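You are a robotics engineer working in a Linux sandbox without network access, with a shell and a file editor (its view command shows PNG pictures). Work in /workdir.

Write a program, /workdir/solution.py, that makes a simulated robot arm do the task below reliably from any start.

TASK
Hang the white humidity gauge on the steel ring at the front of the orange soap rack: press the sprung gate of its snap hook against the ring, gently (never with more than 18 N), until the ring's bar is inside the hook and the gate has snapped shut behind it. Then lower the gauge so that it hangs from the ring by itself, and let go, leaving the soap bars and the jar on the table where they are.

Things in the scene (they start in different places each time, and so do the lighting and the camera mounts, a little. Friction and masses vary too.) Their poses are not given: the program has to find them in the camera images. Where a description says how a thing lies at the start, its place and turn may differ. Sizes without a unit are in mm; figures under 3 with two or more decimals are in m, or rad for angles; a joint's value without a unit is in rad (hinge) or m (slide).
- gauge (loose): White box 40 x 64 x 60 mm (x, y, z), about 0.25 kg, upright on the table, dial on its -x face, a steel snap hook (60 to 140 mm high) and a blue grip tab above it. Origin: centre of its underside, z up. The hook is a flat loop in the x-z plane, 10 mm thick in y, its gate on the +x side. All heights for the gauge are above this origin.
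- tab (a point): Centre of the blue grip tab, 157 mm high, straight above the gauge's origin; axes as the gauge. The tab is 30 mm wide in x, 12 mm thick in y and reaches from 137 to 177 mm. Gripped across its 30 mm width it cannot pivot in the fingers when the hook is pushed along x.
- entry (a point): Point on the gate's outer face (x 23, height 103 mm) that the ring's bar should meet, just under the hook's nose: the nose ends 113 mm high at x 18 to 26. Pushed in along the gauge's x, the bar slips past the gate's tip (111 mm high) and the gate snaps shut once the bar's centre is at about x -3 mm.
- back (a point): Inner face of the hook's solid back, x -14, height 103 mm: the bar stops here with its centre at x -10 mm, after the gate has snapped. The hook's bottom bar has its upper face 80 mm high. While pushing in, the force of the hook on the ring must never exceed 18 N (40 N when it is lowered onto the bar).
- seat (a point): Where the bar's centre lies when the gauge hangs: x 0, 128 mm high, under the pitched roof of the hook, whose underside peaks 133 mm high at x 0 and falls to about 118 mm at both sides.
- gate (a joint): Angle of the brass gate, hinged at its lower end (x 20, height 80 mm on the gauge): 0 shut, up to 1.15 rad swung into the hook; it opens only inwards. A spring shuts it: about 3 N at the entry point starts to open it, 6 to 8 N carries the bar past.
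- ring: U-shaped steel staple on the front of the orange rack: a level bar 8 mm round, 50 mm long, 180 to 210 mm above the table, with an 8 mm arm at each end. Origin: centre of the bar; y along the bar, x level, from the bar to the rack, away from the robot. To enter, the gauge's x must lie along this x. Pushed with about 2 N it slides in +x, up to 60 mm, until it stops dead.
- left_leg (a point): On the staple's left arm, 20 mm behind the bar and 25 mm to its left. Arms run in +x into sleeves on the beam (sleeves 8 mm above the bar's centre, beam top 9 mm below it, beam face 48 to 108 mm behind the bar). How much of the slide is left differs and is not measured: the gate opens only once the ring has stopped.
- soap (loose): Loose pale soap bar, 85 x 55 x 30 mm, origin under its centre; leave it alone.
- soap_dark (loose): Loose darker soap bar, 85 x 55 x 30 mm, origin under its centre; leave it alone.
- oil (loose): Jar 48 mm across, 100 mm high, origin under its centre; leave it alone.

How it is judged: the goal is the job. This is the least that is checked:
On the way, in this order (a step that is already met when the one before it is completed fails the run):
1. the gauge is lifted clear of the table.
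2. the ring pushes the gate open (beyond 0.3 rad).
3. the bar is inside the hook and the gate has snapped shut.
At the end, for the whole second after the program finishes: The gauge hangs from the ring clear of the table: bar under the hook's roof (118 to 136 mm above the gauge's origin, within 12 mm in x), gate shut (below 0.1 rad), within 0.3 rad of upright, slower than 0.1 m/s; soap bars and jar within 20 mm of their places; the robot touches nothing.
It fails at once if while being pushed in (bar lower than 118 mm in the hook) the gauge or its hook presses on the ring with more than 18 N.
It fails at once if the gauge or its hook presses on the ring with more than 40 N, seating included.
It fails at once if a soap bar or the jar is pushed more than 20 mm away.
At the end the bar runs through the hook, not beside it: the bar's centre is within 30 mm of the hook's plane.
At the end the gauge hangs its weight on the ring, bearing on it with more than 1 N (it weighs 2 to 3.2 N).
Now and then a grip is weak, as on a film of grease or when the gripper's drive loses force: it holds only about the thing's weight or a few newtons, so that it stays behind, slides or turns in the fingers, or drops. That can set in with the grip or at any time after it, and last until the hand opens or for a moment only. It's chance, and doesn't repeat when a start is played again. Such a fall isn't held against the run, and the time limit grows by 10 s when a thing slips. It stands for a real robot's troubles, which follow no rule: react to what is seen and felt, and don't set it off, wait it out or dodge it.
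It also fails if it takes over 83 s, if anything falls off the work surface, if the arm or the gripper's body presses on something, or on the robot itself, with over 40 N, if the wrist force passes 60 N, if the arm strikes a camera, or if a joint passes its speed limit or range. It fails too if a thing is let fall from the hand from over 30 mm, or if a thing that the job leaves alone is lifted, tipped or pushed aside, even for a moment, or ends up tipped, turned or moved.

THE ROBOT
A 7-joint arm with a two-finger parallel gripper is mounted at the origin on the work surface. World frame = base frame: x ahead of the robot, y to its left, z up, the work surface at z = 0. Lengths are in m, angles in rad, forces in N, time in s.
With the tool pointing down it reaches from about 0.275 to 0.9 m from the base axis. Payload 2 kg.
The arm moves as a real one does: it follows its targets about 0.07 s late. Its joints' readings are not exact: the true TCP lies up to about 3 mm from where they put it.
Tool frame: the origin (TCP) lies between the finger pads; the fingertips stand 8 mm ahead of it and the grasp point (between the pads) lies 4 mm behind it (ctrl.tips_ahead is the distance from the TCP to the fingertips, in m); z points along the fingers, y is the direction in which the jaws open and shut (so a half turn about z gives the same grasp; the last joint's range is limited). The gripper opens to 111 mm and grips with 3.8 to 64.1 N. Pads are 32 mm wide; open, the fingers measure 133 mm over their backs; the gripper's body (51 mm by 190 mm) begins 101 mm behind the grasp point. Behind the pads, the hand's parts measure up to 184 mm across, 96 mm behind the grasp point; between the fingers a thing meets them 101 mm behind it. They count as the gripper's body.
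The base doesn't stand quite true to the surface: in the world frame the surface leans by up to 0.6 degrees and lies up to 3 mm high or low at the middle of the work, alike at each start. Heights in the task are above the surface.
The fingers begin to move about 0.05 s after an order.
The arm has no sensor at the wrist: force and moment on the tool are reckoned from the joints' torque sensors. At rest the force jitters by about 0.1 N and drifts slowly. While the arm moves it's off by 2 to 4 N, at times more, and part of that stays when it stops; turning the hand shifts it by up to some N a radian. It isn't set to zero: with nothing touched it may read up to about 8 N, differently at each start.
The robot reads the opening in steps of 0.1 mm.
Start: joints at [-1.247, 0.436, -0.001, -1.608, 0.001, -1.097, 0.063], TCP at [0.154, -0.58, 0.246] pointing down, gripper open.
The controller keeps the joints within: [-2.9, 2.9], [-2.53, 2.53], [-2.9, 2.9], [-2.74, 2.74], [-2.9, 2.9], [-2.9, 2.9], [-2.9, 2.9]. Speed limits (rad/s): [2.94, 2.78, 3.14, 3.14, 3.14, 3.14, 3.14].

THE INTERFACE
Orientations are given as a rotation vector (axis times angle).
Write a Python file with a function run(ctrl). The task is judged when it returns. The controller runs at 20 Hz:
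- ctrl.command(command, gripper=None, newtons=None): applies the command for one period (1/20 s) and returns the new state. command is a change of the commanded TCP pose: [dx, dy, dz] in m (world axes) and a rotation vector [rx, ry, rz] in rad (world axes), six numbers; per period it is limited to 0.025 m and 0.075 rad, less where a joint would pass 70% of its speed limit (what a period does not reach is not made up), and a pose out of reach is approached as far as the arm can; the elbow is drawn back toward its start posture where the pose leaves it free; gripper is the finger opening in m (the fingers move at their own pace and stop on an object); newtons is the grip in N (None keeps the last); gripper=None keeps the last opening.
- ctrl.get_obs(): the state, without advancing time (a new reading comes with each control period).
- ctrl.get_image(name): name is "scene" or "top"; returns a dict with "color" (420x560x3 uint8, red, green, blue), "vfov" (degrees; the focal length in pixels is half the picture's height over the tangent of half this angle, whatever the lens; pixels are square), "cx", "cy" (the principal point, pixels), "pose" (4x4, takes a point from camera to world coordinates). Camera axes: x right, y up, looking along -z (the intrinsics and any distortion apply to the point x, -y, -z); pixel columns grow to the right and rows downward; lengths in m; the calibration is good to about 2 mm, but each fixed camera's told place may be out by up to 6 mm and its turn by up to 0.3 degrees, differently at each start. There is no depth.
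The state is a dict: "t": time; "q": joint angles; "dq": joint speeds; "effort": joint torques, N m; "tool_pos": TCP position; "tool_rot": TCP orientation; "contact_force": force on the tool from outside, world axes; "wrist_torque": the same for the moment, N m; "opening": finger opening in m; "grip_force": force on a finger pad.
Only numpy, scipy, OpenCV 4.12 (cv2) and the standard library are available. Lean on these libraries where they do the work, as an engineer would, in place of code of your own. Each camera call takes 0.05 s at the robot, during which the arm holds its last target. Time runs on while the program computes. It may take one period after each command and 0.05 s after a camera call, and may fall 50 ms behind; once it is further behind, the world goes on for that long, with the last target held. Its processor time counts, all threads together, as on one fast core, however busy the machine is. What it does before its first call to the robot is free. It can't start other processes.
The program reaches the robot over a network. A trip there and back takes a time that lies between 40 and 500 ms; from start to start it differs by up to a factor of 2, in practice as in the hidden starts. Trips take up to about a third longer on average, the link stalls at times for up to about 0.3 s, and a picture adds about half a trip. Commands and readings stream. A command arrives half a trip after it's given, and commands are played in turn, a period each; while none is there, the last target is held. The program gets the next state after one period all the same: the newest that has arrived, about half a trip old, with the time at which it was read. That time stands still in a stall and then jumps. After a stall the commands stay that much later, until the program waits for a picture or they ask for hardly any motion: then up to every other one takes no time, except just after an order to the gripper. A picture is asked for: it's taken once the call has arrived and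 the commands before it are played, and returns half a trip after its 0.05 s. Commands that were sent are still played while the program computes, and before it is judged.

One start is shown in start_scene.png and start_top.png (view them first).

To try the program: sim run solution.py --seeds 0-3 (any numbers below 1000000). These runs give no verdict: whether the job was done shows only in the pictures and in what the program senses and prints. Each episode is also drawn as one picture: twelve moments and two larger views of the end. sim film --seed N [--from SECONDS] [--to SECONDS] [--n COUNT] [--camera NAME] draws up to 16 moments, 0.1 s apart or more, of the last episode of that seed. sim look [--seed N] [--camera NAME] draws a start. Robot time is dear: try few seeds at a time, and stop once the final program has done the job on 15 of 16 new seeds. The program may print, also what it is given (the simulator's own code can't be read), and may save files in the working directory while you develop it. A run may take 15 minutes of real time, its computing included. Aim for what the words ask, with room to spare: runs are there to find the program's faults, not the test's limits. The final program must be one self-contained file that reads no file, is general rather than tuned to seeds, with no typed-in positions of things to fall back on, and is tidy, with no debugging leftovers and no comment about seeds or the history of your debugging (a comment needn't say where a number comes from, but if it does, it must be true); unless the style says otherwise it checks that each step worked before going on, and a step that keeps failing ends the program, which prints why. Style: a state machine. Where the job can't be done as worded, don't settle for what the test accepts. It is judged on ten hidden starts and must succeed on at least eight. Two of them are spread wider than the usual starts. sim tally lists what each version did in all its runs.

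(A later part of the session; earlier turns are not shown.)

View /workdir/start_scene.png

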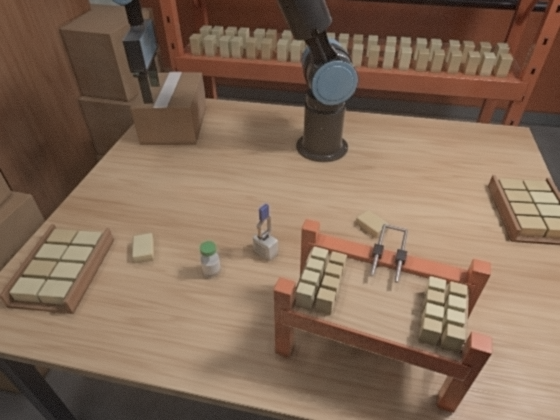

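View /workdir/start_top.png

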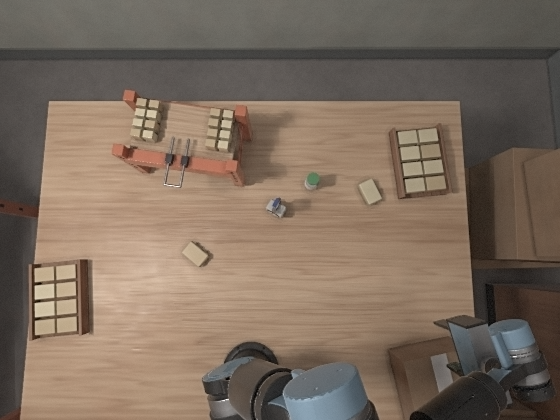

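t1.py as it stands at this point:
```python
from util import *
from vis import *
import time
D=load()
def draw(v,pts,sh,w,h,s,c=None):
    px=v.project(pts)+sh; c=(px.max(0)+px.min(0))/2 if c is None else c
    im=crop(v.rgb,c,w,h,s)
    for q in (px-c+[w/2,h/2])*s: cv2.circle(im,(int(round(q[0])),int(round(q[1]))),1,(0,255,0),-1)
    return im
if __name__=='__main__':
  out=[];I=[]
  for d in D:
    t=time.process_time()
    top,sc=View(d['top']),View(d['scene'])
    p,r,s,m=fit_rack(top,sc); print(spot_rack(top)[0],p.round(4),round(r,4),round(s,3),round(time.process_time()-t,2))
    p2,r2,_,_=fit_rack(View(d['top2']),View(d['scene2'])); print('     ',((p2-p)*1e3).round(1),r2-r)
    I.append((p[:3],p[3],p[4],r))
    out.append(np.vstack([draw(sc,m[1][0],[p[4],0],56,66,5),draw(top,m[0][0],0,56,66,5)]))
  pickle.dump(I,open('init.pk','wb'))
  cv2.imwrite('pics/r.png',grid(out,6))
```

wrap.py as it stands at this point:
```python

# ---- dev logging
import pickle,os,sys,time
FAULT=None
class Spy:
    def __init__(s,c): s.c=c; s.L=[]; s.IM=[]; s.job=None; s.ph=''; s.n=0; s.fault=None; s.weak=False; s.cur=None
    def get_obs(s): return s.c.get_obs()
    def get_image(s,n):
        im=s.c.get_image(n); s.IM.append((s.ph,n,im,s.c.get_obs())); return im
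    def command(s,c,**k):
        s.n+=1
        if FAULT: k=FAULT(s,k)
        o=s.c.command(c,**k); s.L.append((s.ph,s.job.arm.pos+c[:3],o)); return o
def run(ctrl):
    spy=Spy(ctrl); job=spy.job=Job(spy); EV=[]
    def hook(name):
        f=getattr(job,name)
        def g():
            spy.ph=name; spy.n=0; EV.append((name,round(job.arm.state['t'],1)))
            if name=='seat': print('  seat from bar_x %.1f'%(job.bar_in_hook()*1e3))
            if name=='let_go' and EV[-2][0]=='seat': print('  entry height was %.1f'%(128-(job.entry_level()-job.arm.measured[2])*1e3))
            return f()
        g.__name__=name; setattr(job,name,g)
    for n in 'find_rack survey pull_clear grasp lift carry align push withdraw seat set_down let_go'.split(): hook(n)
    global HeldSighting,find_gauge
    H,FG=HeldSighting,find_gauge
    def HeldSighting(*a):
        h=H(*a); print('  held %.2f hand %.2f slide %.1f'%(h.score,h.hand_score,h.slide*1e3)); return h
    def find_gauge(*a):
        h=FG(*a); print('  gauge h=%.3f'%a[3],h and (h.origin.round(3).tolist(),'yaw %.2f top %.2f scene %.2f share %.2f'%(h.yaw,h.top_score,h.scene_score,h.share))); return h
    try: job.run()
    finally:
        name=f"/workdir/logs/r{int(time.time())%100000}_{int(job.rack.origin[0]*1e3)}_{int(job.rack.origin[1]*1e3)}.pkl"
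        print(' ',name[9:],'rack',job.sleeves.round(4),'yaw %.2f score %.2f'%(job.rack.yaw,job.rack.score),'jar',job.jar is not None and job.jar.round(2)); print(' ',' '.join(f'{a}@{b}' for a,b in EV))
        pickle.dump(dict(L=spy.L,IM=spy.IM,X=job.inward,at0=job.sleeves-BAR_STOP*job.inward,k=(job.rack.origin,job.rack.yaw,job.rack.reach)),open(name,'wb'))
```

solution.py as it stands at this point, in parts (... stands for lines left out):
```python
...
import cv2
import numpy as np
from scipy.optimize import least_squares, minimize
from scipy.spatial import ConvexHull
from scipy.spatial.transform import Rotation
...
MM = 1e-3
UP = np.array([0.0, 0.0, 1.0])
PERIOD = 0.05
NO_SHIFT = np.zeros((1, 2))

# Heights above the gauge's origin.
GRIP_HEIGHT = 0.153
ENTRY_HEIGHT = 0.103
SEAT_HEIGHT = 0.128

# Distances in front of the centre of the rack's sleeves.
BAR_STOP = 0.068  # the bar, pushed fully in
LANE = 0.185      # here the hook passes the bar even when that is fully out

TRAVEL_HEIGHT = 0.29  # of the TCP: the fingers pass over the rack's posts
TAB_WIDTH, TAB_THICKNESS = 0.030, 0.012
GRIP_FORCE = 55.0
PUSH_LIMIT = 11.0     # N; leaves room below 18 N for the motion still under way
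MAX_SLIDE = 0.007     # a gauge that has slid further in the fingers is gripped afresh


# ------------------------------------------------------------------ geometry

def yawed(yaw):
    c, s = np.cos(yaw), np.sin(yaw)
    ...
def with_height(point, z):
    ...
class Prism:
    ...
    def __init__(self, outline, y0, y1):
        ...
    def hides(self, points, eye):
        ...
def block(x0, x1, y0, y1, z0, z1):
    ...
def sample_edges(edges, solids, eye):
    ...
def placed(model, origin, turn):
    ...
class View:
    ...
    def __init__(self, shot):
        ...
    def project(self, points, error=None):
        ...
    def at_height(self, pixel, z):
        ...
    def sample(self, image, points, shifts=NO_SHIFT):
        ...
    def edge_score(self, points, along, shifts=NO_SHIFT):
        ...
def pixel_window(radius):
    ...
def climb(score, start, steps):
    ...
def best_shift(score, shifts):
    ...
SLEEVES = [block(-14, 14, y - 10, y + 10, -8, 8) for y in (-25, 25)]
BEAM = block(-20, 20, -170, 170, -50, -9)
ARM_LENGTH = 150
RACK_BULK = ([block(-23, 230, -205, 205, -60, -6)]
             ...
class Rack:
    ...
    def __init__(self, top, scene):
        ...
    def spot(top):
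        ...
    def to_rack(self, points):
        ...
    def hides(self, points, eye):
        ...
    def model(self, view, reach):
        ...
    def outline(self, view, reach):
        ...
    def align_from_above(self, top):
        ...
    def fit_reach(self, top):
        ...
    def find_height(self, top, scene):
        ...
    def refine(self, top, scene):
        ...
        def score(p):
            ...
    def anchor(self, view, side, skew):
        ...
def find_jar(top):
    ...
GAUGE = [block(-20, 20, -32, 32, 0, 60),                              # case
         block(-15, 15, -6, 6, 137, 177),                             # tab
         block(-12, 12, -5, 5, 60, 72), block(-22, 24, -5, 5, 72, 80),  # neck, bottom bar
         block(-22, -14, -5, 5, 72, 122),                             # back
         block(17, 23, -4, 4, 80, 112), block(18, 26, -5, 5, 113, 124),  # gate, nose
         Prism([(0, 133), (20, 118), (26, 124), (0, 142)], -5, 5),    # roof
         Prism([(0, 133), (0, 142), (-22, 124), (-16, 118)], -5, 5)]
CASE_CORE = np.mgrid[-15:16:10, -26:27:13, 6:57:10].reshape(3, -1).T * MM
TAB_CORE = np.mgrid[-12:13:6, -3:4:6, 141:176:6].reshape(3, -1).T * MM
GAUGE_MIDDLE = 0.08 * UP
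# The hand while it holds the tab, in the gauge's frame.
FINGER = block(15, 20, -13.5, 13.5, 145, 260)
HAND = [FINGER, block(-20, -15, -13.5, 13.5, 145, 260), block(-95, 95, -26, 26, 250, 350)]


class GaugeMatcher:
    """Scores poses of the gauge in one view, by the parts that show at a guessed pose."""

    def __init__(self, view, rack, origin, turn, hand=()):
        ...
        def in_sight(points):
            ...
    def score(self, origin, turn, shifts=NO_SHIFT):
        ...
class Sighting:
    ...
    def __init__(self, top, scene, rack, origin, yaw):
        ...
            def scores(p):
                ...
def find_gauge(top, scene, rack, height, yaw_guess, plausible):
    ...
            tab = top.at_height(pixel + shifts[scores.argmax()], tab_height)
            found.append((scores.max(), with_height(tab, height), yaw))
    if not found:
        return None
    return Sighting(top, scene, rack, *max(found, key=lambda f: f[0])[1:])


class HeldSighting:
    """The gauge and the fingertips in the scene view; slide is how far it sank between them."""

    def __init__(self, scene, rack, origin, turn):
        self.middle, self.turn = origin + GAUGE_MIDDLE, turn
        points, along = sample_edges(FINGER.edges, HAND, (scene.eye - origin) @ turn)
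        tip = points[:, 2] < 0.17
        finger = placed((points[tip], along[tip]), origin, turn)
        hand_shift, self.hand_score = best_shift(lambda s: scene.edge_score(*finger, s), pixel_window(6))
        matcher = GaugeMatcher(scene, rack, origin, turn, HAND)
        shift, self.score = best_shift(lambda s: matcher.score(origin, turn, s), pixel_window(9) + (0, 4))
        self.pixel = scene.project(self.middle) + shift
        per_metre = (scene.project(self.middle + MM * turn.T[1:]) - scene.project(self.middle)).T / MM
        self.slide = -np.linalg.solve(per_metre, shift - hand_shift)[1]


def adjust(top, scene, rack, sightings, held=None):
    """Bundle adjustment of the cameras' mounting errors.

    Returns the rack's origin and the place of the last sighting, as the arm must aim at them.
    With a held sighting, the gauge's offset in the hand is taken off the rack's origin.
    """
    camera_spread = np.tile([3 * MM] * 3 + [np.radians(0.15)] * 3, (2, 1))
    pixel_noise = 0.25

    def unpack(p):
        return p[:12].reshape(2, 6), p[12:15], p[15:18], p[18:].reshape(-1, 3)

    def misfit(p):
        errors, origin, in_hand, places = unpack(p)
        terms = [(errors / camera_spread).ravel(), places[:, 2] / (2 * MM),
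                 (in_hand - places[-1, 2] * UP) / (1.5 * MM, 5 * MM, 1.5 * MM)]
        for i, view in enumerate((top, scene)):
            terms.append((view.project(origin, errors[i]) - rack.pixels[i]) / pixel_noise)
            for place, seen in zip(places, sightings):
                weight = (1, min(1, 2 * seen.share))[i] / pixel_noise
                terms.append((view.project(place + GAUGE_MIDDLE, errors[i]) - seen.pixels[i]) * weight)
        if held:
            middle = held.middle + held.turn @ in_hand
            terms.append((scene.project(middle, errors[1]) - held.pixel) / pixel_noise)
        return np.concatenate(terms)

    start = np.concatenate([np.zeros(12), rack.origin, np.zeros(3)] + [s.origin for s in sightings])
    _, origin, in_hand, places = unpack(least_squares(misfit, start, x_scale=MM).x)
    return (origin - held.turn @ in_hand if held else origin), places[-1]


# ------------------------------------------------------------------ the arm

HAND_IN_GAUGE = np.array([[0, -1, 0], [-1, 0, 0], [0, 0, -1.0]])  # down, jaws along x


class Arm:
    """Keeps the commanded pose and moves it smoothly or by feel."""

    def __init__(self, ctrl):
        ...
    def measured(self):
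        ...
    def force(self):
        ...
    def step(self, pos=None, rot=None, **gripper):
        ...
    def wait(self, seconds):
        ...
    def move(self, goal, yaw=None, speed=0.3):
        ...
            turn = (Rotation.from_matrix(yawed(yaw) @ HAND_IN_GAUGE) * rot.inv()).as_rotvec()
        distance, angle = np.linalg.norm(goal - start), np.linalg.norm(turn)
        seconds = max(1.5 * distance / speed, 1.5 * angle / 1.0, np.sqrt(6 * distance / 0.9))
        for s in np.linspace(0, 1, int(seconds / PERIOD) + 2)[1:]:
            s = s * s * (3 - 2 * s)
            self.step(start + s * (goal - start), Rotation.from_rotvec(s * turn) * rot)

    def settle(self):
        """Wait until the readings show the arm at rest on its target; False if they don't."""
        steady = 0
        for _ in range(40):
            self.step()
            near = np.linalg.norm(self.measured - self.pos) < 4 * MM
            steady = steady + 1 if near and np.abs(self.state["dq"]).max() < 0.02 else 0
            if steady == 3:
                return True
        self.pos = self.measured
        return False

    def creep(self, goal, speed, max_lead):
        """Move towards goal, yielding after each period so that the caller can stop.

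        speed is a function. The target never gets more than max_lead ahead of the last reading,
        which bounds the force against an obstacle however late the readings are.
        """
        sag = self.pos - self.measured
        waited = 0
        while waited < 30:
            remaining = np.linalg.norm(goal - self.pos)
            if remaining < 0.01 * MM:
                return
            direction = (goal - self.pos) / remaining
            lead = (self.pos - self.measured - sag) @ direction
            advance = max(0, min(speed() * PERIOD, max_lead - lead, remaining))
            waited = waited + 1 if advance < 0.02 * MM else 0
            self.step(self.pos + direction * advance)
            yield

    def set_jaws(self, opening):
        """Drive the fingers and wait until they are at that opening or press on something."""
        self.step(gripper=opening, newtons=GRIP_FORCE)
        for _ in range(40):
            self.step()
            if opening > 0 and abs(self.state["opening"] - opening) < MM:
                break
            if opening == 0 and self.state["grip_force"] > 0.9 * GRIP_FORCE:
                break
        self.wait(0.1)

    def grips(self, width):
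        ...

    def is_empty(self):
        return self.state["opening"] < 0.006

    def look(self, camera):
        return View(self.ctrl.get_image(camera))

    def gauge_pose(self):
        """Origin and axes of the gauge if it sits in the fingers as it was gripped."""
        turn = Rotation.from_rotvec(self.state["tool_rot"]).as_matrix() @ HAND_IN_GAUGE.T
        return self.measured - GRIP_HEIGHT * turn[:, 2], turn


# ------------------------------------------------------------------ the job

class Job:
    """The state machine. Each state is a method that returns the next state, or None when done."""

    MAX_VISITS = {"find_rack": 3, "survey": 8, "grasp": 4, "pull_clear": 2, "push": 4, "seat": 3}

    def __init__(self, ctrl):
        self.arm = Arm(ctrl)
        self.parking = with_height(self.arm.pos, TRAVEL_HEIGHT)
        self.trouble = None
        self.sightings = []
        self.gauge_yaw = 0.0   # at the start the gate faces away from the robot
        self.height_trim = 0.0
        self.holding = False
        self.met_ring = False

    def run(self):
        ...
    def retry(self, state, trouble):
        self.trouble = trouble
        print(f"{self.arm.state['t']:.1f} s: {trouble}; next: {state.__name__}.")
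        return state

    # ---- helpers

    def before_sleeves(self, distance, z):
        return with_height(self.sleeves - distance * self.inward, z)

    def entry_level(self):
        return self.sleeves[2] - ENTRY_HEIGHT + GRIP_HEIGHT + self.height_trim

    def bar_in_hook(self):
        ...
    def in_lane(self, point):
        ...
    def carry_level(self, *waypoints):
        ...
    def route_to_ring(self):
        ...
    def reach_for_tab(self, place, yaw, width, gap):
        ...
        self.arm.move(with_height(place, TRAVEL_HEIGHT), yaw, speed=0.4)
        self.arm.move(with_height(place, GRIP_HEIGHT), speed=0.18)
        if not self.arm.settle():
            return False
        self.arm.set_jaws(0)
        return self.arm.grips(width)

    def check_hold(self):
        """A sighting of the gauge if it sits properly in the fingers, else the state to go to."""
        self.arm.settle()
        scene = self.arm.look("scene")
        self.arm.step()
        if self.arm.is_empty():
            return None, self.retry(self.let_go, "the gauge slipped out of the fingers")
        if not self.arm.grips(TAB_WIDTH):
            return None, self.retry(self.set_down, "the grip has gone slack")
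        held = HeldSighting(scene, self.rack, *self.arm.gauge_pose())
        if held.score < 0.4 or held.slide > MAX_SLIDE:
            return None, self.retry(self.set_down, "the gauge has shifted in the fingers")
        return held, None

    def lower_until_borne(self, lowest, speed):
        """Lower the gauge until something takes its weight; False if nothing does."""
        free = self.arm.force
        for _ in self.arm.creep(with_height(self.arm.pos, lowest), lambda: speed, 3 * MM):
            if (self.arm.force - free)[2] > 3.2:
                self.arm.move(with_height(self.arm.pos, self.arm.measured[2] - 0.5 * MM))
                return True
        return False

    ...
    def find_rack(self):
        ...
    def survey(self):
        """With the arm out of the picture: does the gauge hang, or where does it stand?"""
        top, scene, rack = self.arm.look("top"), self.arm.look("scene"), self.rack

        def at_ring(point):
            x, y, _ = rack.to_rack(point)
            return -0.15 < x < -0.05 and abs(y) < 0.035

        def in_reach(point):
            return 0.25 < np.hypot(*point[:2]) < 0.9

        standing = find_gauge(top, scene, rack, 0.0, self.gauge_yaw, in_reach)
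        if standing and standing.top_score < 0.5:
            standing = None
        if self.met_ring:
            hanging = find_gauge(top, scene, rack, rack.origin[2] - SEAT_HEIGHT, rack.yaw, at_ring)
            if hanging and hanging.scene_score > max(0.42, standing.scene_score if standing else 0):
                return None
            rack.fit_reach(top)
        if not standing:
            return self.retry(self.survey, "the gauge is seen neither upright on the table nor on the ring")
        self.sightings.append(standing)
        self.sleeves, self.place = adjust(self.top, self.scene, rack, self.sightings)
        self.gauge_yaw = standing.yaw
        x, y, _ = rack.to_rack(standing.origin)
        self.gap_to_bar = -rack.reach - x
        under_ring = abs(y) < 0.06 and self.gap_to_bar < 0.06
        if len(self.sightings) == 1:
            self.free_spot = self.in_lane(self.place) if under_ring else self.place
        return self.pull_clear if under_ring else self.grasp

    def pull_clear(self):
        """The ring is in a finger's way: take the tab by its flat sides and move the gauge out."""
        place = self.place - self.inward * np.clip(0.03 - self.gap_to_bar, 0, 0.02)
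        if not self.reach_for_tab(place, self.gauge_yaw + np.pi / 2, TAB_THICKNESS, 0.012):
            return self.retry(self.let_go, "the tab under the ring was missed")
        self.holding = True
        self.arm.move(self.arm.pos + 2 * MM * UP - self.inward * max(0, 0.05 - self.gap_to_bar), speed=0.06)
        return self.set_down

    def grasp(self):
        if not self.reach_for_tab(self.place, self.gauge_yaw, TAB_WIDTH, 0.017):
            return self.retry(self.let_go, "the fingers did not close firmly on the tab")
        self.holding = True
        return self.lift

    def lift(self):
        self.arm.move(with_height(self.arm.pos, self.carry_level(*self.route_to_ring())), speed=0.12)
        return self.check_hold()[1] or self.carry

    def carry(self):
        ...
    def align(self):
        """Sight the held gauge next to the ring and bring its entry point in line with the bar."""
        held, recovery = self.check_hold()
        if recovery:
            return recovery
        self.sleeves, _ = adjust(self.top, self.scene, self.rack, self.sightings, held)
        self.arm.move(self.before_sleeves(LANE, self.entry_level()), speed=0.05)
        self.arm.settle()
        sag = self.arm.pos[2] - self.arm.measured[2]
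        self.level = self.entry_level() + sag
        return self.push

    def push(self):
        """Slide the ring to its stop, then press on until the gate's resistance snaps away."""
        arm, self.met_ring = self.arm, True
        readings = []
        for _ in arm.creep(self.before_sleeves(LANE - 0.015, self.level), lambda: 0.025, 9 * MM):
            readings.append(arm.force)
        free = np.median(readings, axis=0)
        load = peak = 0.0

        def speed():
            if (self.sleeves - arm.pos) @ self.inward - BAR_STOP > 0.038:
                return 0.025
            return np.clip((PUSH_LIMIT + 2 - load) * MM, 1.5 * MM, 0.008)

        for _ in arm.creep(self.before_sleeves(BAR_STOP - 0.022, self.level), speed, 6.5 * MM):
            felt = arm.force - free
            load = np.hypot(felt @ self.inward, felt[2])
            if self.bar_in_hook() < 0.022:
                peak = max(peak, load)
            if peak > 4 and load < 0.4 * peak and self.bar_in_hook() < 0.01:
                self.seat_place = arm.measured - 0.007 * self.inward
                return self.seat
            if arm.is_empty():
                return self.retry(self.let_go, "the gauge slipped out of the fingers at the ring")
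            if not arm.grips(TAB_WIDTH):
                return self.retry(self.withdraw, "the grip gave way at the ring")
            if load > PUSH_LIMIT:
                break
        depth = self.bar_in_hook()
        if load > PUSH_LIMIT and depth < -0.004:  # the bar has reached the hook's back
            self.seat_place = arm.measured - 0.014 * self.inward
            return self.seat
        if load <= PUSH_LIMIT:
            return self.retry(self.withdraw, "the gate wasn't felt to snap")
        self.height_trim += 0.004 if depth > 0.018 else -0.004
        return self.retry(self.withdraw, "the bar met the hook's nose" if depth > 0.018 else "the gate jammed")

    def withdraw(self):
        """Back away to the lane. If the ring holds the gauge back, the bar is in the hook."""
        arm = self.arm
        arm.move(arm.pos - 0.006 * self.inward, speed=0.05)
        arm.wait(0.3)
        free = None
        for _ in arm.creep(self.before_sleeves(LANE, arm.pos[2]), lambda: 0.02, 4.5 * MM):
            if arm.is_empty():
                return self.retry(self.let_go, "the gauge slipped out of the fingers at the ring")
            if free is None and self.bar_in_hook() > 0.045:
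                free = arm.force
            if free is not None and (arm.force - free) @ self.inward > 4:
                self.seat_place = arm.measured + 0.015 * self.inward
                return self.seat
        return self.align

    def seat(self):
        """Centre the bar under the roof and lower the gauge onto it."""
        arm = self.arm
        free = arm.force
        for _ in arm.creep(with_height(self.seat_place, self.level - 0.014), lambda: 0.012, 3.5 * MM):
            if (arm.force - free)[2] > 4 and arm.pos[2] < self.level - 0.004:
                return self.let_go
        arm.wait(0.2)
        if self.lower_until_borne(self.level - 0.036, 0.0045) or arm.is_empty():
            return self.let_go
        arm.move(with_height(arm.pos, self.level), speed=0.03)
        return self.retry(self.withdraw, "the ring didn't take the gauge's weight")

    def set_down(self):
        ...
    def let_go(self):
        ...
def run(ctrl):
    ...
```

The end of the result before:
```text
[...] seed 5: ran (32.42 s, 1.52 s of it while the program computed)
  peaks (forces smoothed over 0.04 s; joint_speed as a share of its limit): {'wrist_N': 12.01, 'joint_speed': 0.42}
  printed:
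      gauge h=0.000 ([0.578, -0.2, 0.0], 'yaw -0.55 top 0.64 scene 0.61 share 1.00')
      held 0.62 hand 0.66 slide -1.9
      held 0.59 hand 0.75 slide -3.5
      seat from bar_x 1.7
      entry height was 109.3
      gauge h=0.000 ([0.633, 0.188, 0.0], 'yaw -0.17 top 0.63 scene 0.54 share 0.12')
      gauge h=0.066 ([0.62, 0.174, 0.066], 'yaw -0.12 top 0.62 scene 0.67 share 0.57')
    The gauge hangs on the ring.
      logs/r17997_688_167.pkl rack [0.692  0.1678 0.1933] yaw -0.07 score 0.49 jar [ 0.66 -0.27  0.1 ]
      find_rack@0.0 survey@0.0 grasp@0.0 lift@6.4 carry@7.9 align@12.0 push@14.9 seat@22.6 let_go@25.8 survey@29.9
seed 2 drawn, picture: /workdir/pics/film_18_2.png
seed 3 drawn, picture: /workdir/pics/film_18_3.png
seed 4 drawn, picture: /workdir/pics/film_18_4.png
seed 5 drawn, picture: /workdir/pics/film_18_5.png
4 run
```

```bash
cd /workdir; cat > t11.py <<'E'
import pickle,numpy as np,glob
from scipy.spatial.transform import Rotation
np.set_printoptions(precision=3,suppress=True,linewidth=200)
for f in glob.glob('logs/r*_697_72.pkl')+glob.glob('logs/r*_624_116.pkl'):
    L=pickle.load(open(f,'rb'))['L'];i=[l[0] for l in L].index('let_go')
    for ph,c,o in L[i-50:i+2:3]: print(round(o['t'],2),(o['tool_pos']-c)*1e3,o['dq'],o['opening'],o['grip_force'],o['q'])
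f=glob.glob('logs/r*_565_7.pkl')[0]
from t1 import crop,grid,cv2
import solution as S
d=pickle.load(open(f,'rb'));out=[]
for ph,n,im,o in d['IM']:
    if ph in('lift','align'): out.append(crop(im['color'],S.View(im).project(o['tool_pos']-[0,0,.04]),60,90,6))
cv2.imwrite('pics/g.png',grid(out[:4],4))
E
python3 t11.py; python3 plot.py logs/r*_688_167.pkl 2>&1 >/dev/null| tail -3
```

View /workdir/pics/g.png

View /workdir/pics/p.png

```text
5.12 [-0.412 -0.399 33.288] [ 0.104  0.215 -0.112 -0.211 -0.023  0.423  0.016] 0.06405 0.0 [-0.199  0.247  0.167 -1.923 -0.049 -0.976  1.314]
5.27 [-0.629 -0.373 31.311] [ 0.097  0.234 -0.108 -0.192 -0.022  0.421  0.016] 0.06405 0.0 [-0.185  0.279  0.151 -1.952 -0.053 -0.916  1.316]
5.42 [-0.932 -0.331 21.647] [ 0.088  0.218 -0.1   -0.143 -0.013  0.355  0.007] 0.06405 0.0 [-0.17   0.315  0.135 -1.978 -0.055 -0.853  1.318]
5.58 [-1.199 -0.297  8.865] [ 0.076  0.156 -0.088 -0.078 -0.001  0.232  0.   ] 0.06405 0.0 [-0.158  0.344  0.121 -1.995 -0.056 -0.809  1.318]
5.72 [-0.881 -0.565  0.005] [ 0.061  0.048 -0.072 -0.007  0.013  0.063 -0.028] 0.06405 0.0 [-0.148  0.359  0.109 -2.001 -0.056 -0.787  1.316]
5.87 [-1.021 -0.29  -0.322] [ 0.053 -0.    -0.066  0.019  0.034  0.001 -0.033] 0.06405 0.0 [-0.139  0.36   0.099 -2.    -0.051 -0.785  1.311]
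6.03 [-0.103 -0.246  0.8  ] [ 0.05   0.001 -0.062  0.018  0.032  0.    -0.031] 0.06405 0.0 [-0.131  0.36   0.089 -1.997 -0.046 -0.785  1.306]
6.16 [ 0.229 -0.199  1.332] [ 0.048  0.012 -0.061  0.015  0.03   0.    -0.03 ] 0.06405 0.0 [-0.125  0.361  0.081 -1.995 -0.042 -0.785  1.302]
6.33 [ 0.176 -0.123  0.811] [ 0.044  0.017 -0.056  0.013  0.029 -0.001 -0.028] 0.06405 0.0 [-0.117  0.364  0.071 -1.993 -0.037 -0.785  1.297]
6.47 [ 0.151 -0.104  0.466] [ 0.043  0.01  -0.053  0.012  0.026 -0.001 -0.026] 0.06405 0.0 [-0.111  0.366  0.063 -1.991 -0.033 -0.785  1.293]
6.61 [ 0.132 -0.094  0.441] [ 0.041  0.009 -0.052  0.013  0.025 -0.006 -0.026] 0.06405 0.0 [-0.105  0.367  0.056 -1.989 -0.03  -0.785  1.29 ]
6.76 [ 0.031 -0.091  0.444] [ 0.038  0.01  -0.048  0.011  0.024 -0.002 -0.024] 0.06405 0.0 [-0.099  0.369  0.049 -1.987 -0.026 -0.786  1.286]
6.91 [-0.007 -0.085  0.435] [ 0.036  0.009 -0.045  0.01   0.022 -0.002 -0.022] 0.06405 0.0 [-0.094  0.37   0.042 -1.986 -0.022 -0.786  1.283]
7.07 [-0.035 -0.082  0.42 ] [ 0.033  0.009 -0.043  0.009  0.022 -0.002 -0.021] 0.06405 0.0 [-0.088  0.371  0.035 -1.984 -0.019 -0.786  1.279]
7.22 [-0.046 -0.084  0.42 ] [ 0.032  0.007 -0.04   0.009  0.021 -0.    -0.022] 0.06405 0.0 [-0.083  0.372  0.029 -1.983 -0.016 -0.787  1.276]
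7.32 [-0.045 -0.085  0.422] [ 0.031  0.007 -0.039  0.008  0.02  -0.001 -0.02 ] 0.06405 0.0 [-0.08   0.373  0.025 -1.982 -0.014 -0.787  1.274]
7.52 [-0.064 -0.068  0.389] [ 0.009  0.002 -0.008  0.001  0.007  0.    -0.011] 0.06405 0.0 [-0.075  0.374  0.019 -1.98  -0.011 -0.787  1.271]
7.67 [ 0.01  -0.168  0.066] [ 0.029  0.007 -0.04   0.009  0.017 -0.002 -0.018] 0.06405 0.0 [-0.072  0.375  0.014 -1.979 -0.008 -0.787  1.269]
5.32 [ 0.058 -0.867 66.636] [ 0.136  0.173 -0.132 -0.189 -0.026  0.342  0.018] 0.06405 0.0 [-0.133  0.184  0.241 -1.913 -0.052 -1.048  1.256]
5.47 [-0.284 -0.619 65.497] [ 0.129  0.21  -0.134 -0.212 -0.036  0.416  0.027] 0.06405 0.0 [-0.113  0.213  0.221 -1.944 -0.056 -0.991  1.259]
5.62 [-0.489 -0.616 55.493] [ 0.122  0.238 -0.13  -0.201 -0.039  0.434  0.029] 0.06405 0.0 [-0.094  0.247  0.202 -1.975 -0.062 -0.926  1.264]
5.77 [-0.77  -0.599 35.903] [ 0.114  0.235 -0.124 -0.16  -0.03   0.389  0.022] 0.06405 0.0 [-0.076  0.283  0.182 -2.002 -0.067 -0.864  1.268]
5.92 [-1.1   -0.583 14.368] [ 0.1    0.19  -0.114 -0.101 -0.011  0.286  0.004] 0.06405 0.0 [-0.06   0.315  0.165 -2.022 -0.07  -0.813  1.27 ]
6.07 [-0.986 -0.577  1.463] [ 0.083  0.087 -0.094 -0.024 -0.     0.119 -0.023] 0.06405 0.0 [-0.046  0.336  0.149 -2.031 -0.071 -0.782  1.269]
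6.22 [-1.153 -0.52  -0.574] [ 0.067  0.001 -0.081  0.017  0.042 -0.001 -0.039] 0.06405 0.0 [-0.035  0.341  0.136 -2.032 -0.067 -0.776  1.264]
6.37 [-0.248 -0.335  0.611] [ 0.063  0.    -0.077  0.023  0.038  0.001 -0.037] 0.06405 0.0 [-0.026  0.341  0.124 -2.028 -0.061 -0.776  1.258]
6.51 [ 0.206 -0.218  1.34 ] [ 0.061  0.012 -0.074  0.018  0.035 -0.001 -0.035] 0.06405 0.0 [-0.017  0.341  0.113 -2.025 -0.056 -0.776  1.253]
6.66 [ 0.156 -0.125  0.912] [ 0.057  0.021 -0.07   0.016  0.033  0.    -0.033] 0.06405 0.0 [-0.008  0.344  0.102 -2.023 -0.051 -0.776  1.248]
6.81 [ 0.098 -0.088  0.484] [ 0.053  0.014 -0.066  0.015  0.031  0.    -0.032] 0.06405 0.0 [-0.     0.347  0.092 -2.02  -0.046 -0.776  1.243]
6.96 [ 0.163 -0.064  0.433] [ 0.051  0.011 -0.062  0.014  0.03  -0.001 -0.031] 0.06405 0.0 [ 0.008  0.349  0.083 -2.018 -0.041 -0.776  1.238]
7.12 [ 0.075 -0.069  0.445] [ 0.047  0.011 -0.059  0.013  0.029 -0.001 -0.029] 0.06405 0.0 [ 0.015  0.35   0.073 -2.016 -0.037 -0.776  1.234]
7.27 [ 0.009 -0.078  0.428] [ 0.045  0.01  -0.056  0.013  0.026 -0.001 -0.027] 0.06405 0.0 [ 0.022  0.352  0.064 -2.014 -0.033 -0.777  1.229]
7.42 [-0.021 -0.081  0.423] [ 0.042  0.01  -0.053  0.012  0.025 -0.001 -0.026] 0.06405 0.0 [ 0.029  0.353  0.056 -2.012 -0.029 -0.777  1.226]
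7.57 [-0.04  -0.082  0.42 ] [ 0.04   0.01  -0.05   0.012  0.024 -0.002 -0.024] 0.06405 0.0 [ 0.035  0.355  0.049 -2.01  -0.025 -0.777  1.222]
7.72 [-0.045 -0.083  0.421] [ 0.038  0.009 -0.047  0.012  0.023 -0.002 -0.024] 0.06405 0.0 [ 0.041  0.356  0.041 -2.009 -0.022 -0.777  1.218]
7.85 [0.003 0.001 0.003] [ 0.036  0.008 -0.045  0.01   0.021 -0.001 -0.022] 0.06405 0.0 [ 0.046  0.357  0.035 -2.007 -0.019 -0.777  1.215]
```

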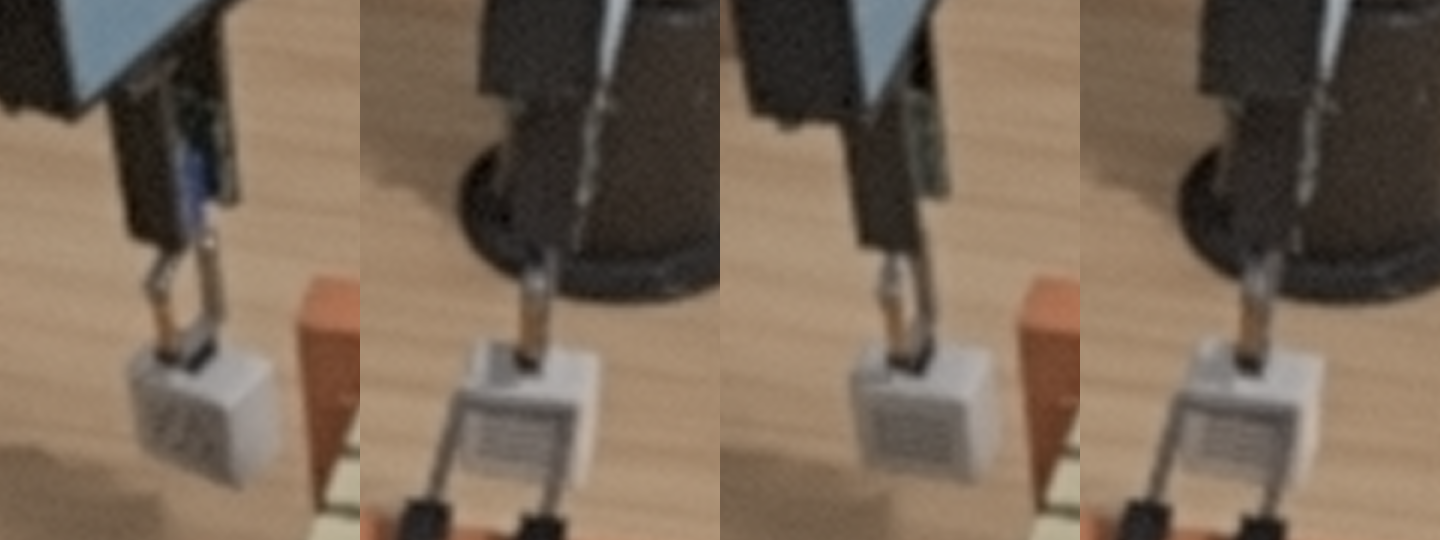

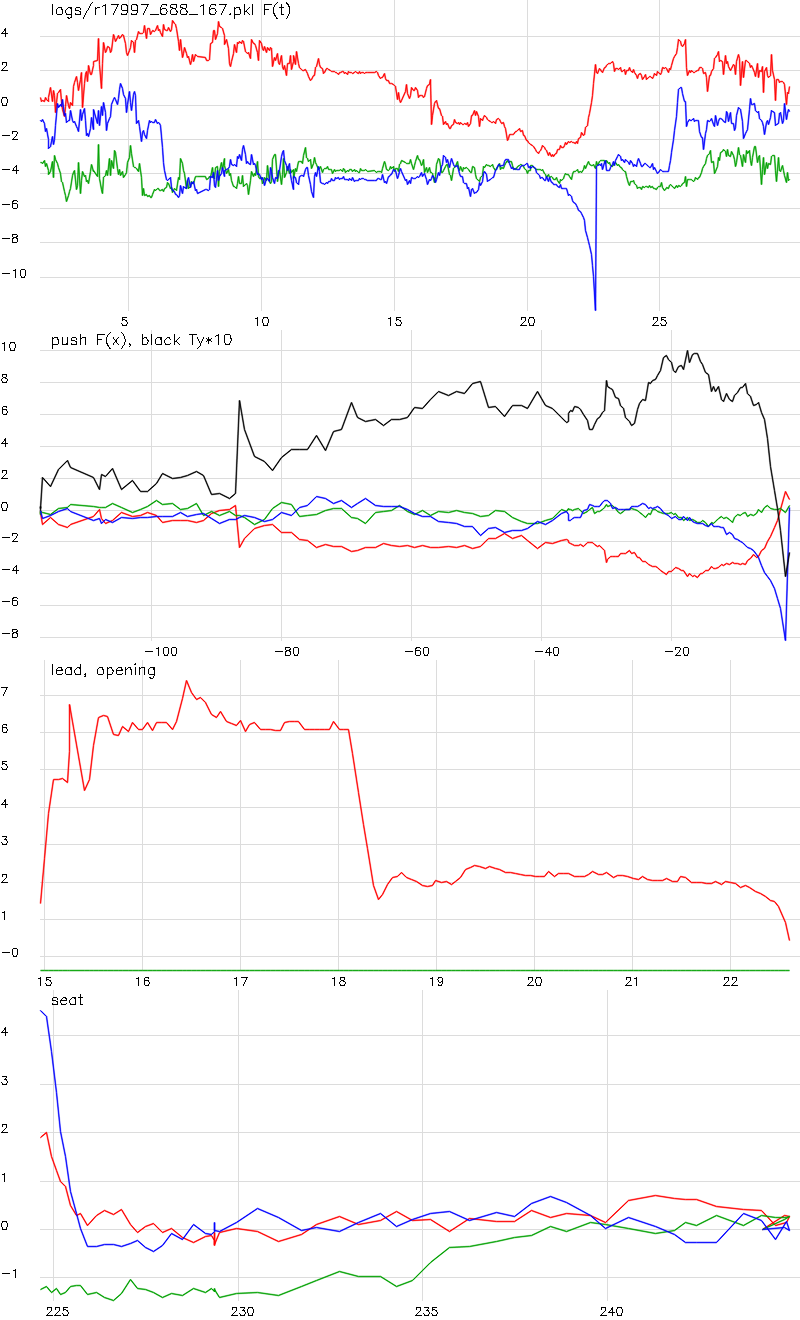

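```bash
cd /workdir; python3 - <<'E'
s=open('solution.py').read()
def rep(a,b):
    global s
    assert s.count(a)==1,(a,s.count(a)); s=s.replace(a,b)
def between(a,b,new):
    global s
    i=s.index(a);j=s.index(b,i); s=s[:i]+new+s[j:]
rep("ENTRY_HEIGHT = 0.103","ENTRY_HEIGHT = 0.102")
rep("MAX_SLIDE = 0.007 ","MAX_SLIDE = 0.007 ")
rep("""FINGER = block(15, 20, -13.5, 13.5, 145, 260)
HAND = [FINGER, block(-20, -15, -13.5, 13.5, 145, 260), block(-95, 95, -26, 26, 250, 350)]""",
"""HAND = [block(15, 24, -16, 16, 145, 260), block(-24, -15, -16, 16, 145, 260), block(-95, 95, -26, 26, 250, 350)]""")
between("class HeldSighting","# ------------------------------------------------------------------ the arm",'''class HeldSighting:
    """The gauge in the scene view, looked for around the pose that the hand should give it."""

    def __init__(self, scene, rack, origin, turn):
        self.middle, self.turn = origin + GAUGE_MIDDLE, turn
        matcher = GaugeMatcher(scene, rack, origin, turn, HAND)
        shift, self.score = best_shift(lambda s: matcher.score(origin, turn, s), pixel_window(9) + (0, 3))
        self.pixel, self.share = scene.project(self.middle) + shift, matcher.share


class Adjustment:
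    """Bundle adjustment of the cameras' mounting errors over all that has been sighted.

    Gives the sleeves' and the last standing gauge's places in the arm's coordinates, and
    in_hand, the gauge's offset from where it should sit in the present grip.
    """

    CAMERA_SPREAD = np.array([3 * MM] * 3 + [np.radians(0.15)] * 3)

    def __init__(self, top, scene, rack, standing, held):
        def unpack(p):
            return p[:12].reshape(2, 6), p[12:15], p[15:18], p[18:].reshape(-1, 3)

        def misfit(p):
            errors, sleeves, in_hand, places = unpack(p)
            terms = [(errors / self.CAMERA_SPREAD).ravel(), places[:, 2] / (2 * MM),
                     (in_hand - places[-1, 2] * UP) / (1.5 * MM, 4 * MM, MM)]
            for i, view in enumerate((top, scene)):
                terms.append((view.project(sleeves, errors[i]) - rack.pixels[i]) / 0.25)
                for place, seen in zip(places, standing):
                    weight = (1, min(1, 2 * seen.share))[i] / 0.25
                    terms.append((view.project(place + GAUGE_MIDDLE, errors[i]) - seen.pixels[i]) * weight)
            for seen in held:
                terms.append((scene.project(seen.middle + seen.turn @ in_hand, errors[1]) - seen.pixel) / 0.4)
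            return np.concatenate(terms)

        start = np.concatenate([np.zeros(12), rack.origin, np.zeros(3)] + [s.origin for s in standing])
        errors, self.sleeves, self.in_hand, places = unpack(least_squares(misfit, start, x_scale=MM).x)
        self.place, self.scene, self.scene_error = places[-1], scene, errors[1]

    def slide(self, seen):
        """How much lower in the fingers the gauge is in a new held sighting than it was."""
        middle = seen.middle + seen.turn @ self.in_hand
        expected = self.scene.project(middle, self.scene_error)
        per_metre = (self.scene.project(middle + MM * seen.turn.T[1:], self.scene_error) - expected).T / MM
        return -np.linalg.solve(per_metre, seen.pixel - expected)[1]


''')
between("    def settle(self):","    def set_jaws",'''    def settle(self):
        """Wait until the readings show the TCP at rest on its target; False if they don't."""
        trail = []
        for _ in range(40):
            read_at = self.state["t"]
            self.step()
            if self.state["t"] > read_at:
                trail.append(self.measured)
            at_rest = len(trail) > 3 and np.ptp(trail[-4:], axis=0).max() < 0.4 * MM
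            if at_rest and np.linalg.norm(self.measured - self.pos) < 3 * MM:
                return True
        self.pos = self.measured
        return False

    def creep(self, waypoints, speed, max_lead):
        """Move through the waypoints, yielding after each period so that the caller can stop.

        speed is a function. The target never gets more than max_lead ahead of the last reading,
        which bounds the force against an obstacle however late the readings are.
        """
        stuck = 0
        for goal in waypoints:
            while (remaining := np.linalg.norm(goal - self.pos)) > 0.01 * MM and stuck < 30:
                direction = (goal - self.pos) / remaining
                lead = (self.pos - self.measured) @ direction
                advance = max(0, min(speed() * PERIOD, max_lead - lead, remaining))
                stuck = stuck + 1 if advance < 0.02 * MM else 0
                self.step(self.pos + direction * advance)
                yield

''')
between("    def gauge_pose","# ------------------------------------------------------------------ the job",'''    def gauge_pose(self, grip_height):
        """Origin and axes of a gauge that sits in the fingers with the TCP at that height."""
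        turn = Rotation.from_rotvec(self.state["tool_rot"]).as_matrix() @ HAND_IN_GAUGE.T
        return self.measured - grip_height * turn[:, 2], turn


''')
rep("self.sightings = []","self.standing, self.held = [], []")
rep("return self.sleeves[2] - ENTRY_HEIGHT + GRIP_HEIGHT","return self.sleeves[2] - ENTRY_HEIGHT + self.grip_height")
rep("    def before_sleeves",'''    def update_estimate(self):
        """Sets sleeves to the point the TCP must aim at, allowing for how the gauge is held."""
        self.estimate = Adjustment(self.top, self.scene, self.rack, self.standing, self.held)
        self.sleeves = self.estimate.sleeves - yawed(self.rack.yaw) @ self.estimate.in_hand

    def before_sleeves''')
between("    def check_hold","    def lower_until",'''    def sight_held(self):
        scene = self.arm.look("scene")
        self.arm.step()
        return HeldSighting(scene, self.rack, *self.arm.gauge_pose(self.grip_height))

    def check_hold(self):
        """None if the gauge sits in the fingers as it was gripped, else the state to recover in."""
        self.arm.settle()
        seen = self.sight_held()
        if self.arm.is_empty():
            return self.retry(self.let_go, "the gauge slipped out of the fingers")
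        if not self.arm.grips(TAB_WIDTH):
            return self.retry(self.set_down, "the grip has gone slack")
        if seen.share > MIN_SHARE:
            limit = MAX_SLIDE if self.held else 2 * MAX_SLIDE
            if seen.score < 0.4 or abs(self.estimate.slide(seen)) > limit:
                return self.retry(self.set_down, "the gauge has shifted in the fingers")
            self.held.append(seen)
            self.update_estimate()
        return None

''')
rep("MAX_SLIDE = 0.007 ","MIN_SHARE = 0.4       # of the held gauge's edges must show for a sighting to count\nMAX_SLIDE = 0.007 ")
rep("self.arm.creep(with_height(self.arm.pos, lowest), lambda: speed, 3 * MM)","self.arm.creep([with_height(self.arm.pos, lowest)], lambda: speed, 3.5 * MM)")
rep("""        self.sightings.append(standing)
        self.sleeves, self.place = adjust(self.top, self.scene, rack, self.sightings)
        self.gauge_yaw = standing.yaw
""","""        self.standing.append(standing)
        self.held = []
        self.update_estimate()
        self.place, self.gauge_yaw = self.estimate.place, standing.yaw
""")
rep("len(self.sightings)","len(self.standing)")
rep("""        self.holding = True
        return self.lift
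""","""        self.holding, self.grip_height = True, self.arm.measured[2]
        seen = self.sight_held()
        if seen.share > MIN_SHARE and seen.score > 0.45:
            self.held.append(seen)
            self.update_estimate()
        return self.lift
""")
rep("self.check_hold()[1] or","self.check_hold() or")
between("        held, recovery = self.check_hold()","    def withdraw",'''        recovery = self.check_hold()
        if recovery:
            return recovery
        self.arm.move(self.before_sleeves(LANE, self.entry_level()), speed=0.05)
        self.arm.settle()
        self.level = self.entry_level() + self.arm.pos[2] - self.arm.measured[2]
        return self.push

    def push(self):
        """Slide the ring to its stop, then press on until the gate's resistance snaps away."""
        arm, self.met_ring = self.arm, True
        run_up = arm.creep([self.before_sleeves(LANE - 0.015, self.level)], lambda: 0.025, 7 * MM)
        free = np.median([arm.force for _ in run_up], axis=0)
        load = peak = 0.0

        def speed():
            if (self.sleeves - arm.pos) @ self.inward - BAR_STOP > 0.038:
                return 0.025
            return np.clip((PUSH_LIMIT + 1.5 - load) * MM, 1.5 * MM, 0.008)

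        # Once the bar is past the nose the gauge dips, so that the gate need not open as far.
        path = [self.before_sleeves(BAR_STOP + x, self.level - dip)
                for x, dip in ((0.013, 0), (0.003, 0.004), (-0.022, 0.004))]
        for _ in arm.creep(path, speed, 6.5 * MM):
            felt = arm.force - free
            load = np.hypot(felt @ self.inward, felt[2])
            if arm.is_empty():
                return self.retry(self.let_go, "the gauge slipped out of the fingers at the ring")
            if not arm.grips(TAB_WIDTH):
                return self.retry(self.withdraw, "the grip gave way at the ring")
            if load > PUSH_LIMIT:
                return self.blocked
            if self.bar_in_hook() < 0.022:
                peak = max(peak, load)
            if peak > 3 and load < 0.4 * peak and self.bar_in_hook() < 0.01:
                self.seat_place = self.before_sleeves(BAR_STOP + 0.001, 0)
                return self.seat
        return self.retry(self.withdraw, "the gate wasn't felt to snap")

    def blocked(self):
        """The push met something hard: ease off, and tell from the depth what it was."""
        depth, stopped_at = self.bar_in_hook(), self.arm.measured
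        self.arm.step(with_height(stopped_at - 0.002 * self.inward, self.arm.pos[2]))
        if depth < -0.004:  # the hook's back: the bar is in
            self.seat_place = stopped_at - 0.013 * self.inward
            return self.seat
        if depth > 0.02:
            self.height_trim += 0.005
            return self.retry(self.withdraw, "the bar met the hook's nose")
        self.height_trim -= 0.004
        return self.retry(self.withdraw, "the bar met the gate too near its hinge")

''')
rep("""        arm.move(arm.pos - 0.006 * self.inward, speed=0.05)
        arm.wait(0.3)
""","")
rep("arm.creep(self.before_sleeves(LANE, arm.pos[2]), lambda: 0.02, 4.5 * MM)","arm.creep([self.before_sleeves(LANE, arm.pos[2])], lambda: 0.02, 4.5 * MM)")
between("        free = arm.force\n        for _ in arm.creep(with_height(self.seat","        arm.wait(0.2)",'''        arm.wait(0.3)
        free = arm.force
        for _ in arm.creep([with_height(self.seat_place, self.level - 0.014)], lambda: 0.01, 3 * MM):
            if (arm.force - free)[2] > 4:
                return self.let_go
''')
open('solution.py','w').write(s)

s=open('wrap.py').read()
between("            if name=='let_go' and","            return f()","""            if name=='let_go' and EV[-2][0]=='seat' and PROBE:
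                a=job.arm; z0=a.measured[2]; a.move(a.pos+.002*UP); a.wait(.4); f0=a.force
                for _ in a.creep([a.pos-.015*UP],lambda:.003,.003):
                    if (a.force-f0)[2]>10: break
                print('  HEIGHT ERR %.1f (first touch %.1f) Fx %.1f'%((SEAT_HEIGHT-ENTRY_HEIGHT-job.entry_level()+a.measured[2]+.001)*1e3,(SEAT_HEIGHT-ENTRY_HEIGHT-job.entry_level()+z0)*1e3,(a.force-f0)@job.inward)); a.move(a.pos+.002*UP)
""")
rep("FAULT=None","FAULT=None;PROBE=True")
rep("align push","align push blocked")
rep("print('  held %.2f hand %.2f slide %.1f'%(h.score,h.hand_score,h.slide*1e3))","print('  held %.2f share %.2f slide %.1f'%(h.score,h.share,job.estimate.slide(h)*1e3))")
open('wrap.py','w').write(s)
E
cat solution.py wrap.py > dev.py; sim run dev.py --seeds 2-5
```

```text
seed 2: ran (42.12 s, 1.52 s of it while the program computed)
  peaks (forces smoothed over 0.04 s; joint_speed as a share of its limit): {'wrist_N': 15.68, 'joint_speed': 0.4}
  printed:
      gauge h=0.000 ([0.507, -0.273, 0.0], 'yaw -0.25 top 0.68 scene 0.64 share 0.81')
      held 0.59 share 0.69 slide -0.3
      held 0.61 share 0.78 slide -1.9
      held 0.63 share 0.80 slide 4.4
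    22.8 s: the bar met the gate too near its hinge; next: withdraw.
      seat from bar_x 74.8
      HEIGHT ERR 5.3 (first touch 4.3) Fx -0.2
      gauge h=0.000 ([0.443, 0.009, 0.0], 'yaw 0.03 top 0.68 scene 0.58 share 0.26')
      gauge h=0.077 ([0.436, 0.003, 0.077], 'yaw 0.02 top 0.66 scene 0.67 share 0.84')
    The gauge hangs on the ring.
      logs/r18321_565_7.pkl rack [0.5616 0.0085 0.2052] yaw 0.02 score 0.55 jar [ 0.71 -0.3   0.1 ]
      find_rack@0.0 survey@0.0 grasp@0.0 lift@6.4 carry@8.0 align@11.6 push@13.2 blocked@22.7 withdraw@22.8 seat@27.7 let_go@33.8 survey@39.4
seed 3: ran (33.79 s, 1.59 s of it while the program computed)
  peaks (forces smoothed over 0.04 s; joint_speed as a share of its limit): {'wrist_N': 12.31, 'joint_speed': 0.38}
  printed:
      gauge h=0.000 ([0.491, -0.069, 0.0], 'yaw 0.25 top 0.70 scene 0.64 share 0.76')
      held 0.60 share 0.55 slide -0.0
      held 0.63 share 0.77 slide -1.0
      held 0.58 share 0.77 slide 1.8
      seat from bar_x -0.7
      HEIGHT ERR 1.5 (first touch 0.5) Fx -3.5
      gauge h=0.000 ([0.646, 0.103, 0.0], 'yaw -0.23 top 0.65 scene 0.54 share 0.09')
      gauge h=0.074 ([0.632, 0.091, 0.074], 'yaw -0.23 top 0.64 scene 0.65 share 0.56')
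    The gauge hangs on the ring.
      logs/r18308_697_72.pkl rack [0.6965 0.0725 0.2035] yaw -0.27 score 0.53 jar [ 0.71 -0.28  0.1 ]
      find_rack@0.0 survey@0.0 grasp@0.0 lift@7.0 carry@8.8 align@11.2 push@12.3 seat@20.6 let_go@25.2 survey@31.1
seed 4: stopped at 42.37 s: the force at the wrist passed 60 N (42.37 s, 1.48 s of it while the program computed)
  peaks (forces smoothed over 0.04 s; joint_speed as a share of its limit): {'wrist_N': 61.44, 'joint_speed': 0.38}
  printed:
      gauge h=0.000 ([0.487, -0.002, 0.0], 'yaw 0.45 top 0.67 scene 0.53 share 0.30')
      held 0.52 share 0.07 slide -3.0
      held 0.60 share 0.58 slide -4.4
      held 0.58 share 0.81 slide 0.4
      seat from bar_x -2.0
      HEIGHT ERR 2.3 (first touch 2.0) Fx -1.7
      gauge h=0.000 ([0.567, 0.136, 0.0], 'yaw -0.09 top 0.65 scene 0.55 share 0.05')
      gauge h=0.084 ([0.553, 0.12, 0.084], 'yaw -0.04 top 0.64 scene 0.52 share 0.50')
      logs/r18336_624_116.pkl rack [0.623  0.1176 0.2079] yaw -0.07 score 0.46 jar [ 0.65 -0.26  0.1 ]
      find_rack@0.0 survey@0.0 grasp@0.0 lift@7.8 carry@9.5 align@11.7 push@13.0 seat@22.2 let_go@26.5 survey@32.6 pull_clear@32.6 set_down@40.9
seed 5: ran (34.28 s, 1.37 s of it while the program computed)
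  peaks (forces smoothed over 0.04 s; joint_speed as a share of its limit): {'wrist_N': 11.98, 'joint_speed': 0.42}
  printed:
      gauge h=0.000 ([0.578, -0.2, 0.0], 'yaw -0.54 top 0.64 scene 0.61 share 1.00')
      held 0.59 share 0.90 slide -2.7
      held 0.61 share 0.90 slide 1.8
      held 0.59 share 0.82 slide -2.3
      seat from bar_x 2.6
      HEIGHT ERR 4.0 (first touch 3.0) Fx -4.8
      gauge h=0.000 ([0.633, 0.187, 0.0], 'yaw -0.10 top 0.63 scene 0.55 share 0.12')
      gauge h=0.066 ([0.622, 0.173, 0.066], 'yaw -0.10 top 0.62 scene 0.67 share 0.56')
    The gauge hangs on the ring.
      logs/r18307_688_167.pkl rack [0.6913 0.1674 0.1939] yaw -0.07 score 0.49 jar [ 0.66 -0.27  0.1 ]
      find_rack@0.0 survey@0.0 grasp@0.0 lift@6.6 carry@8.0 align@12.2 push@13.5 seat@21.8 let_go@25.7 survey@31.8
seed 2 drawn, picture: /workdir/pics/film_22_2.png
seed 3 drawn, picture: /workdir/pics/film_22_3.png
seed 4 drawn, picture: /workdir/pics/film_22_4.png
seed 5 drawn, picture: /workdir/pics/film_22_5.png
4 run
```

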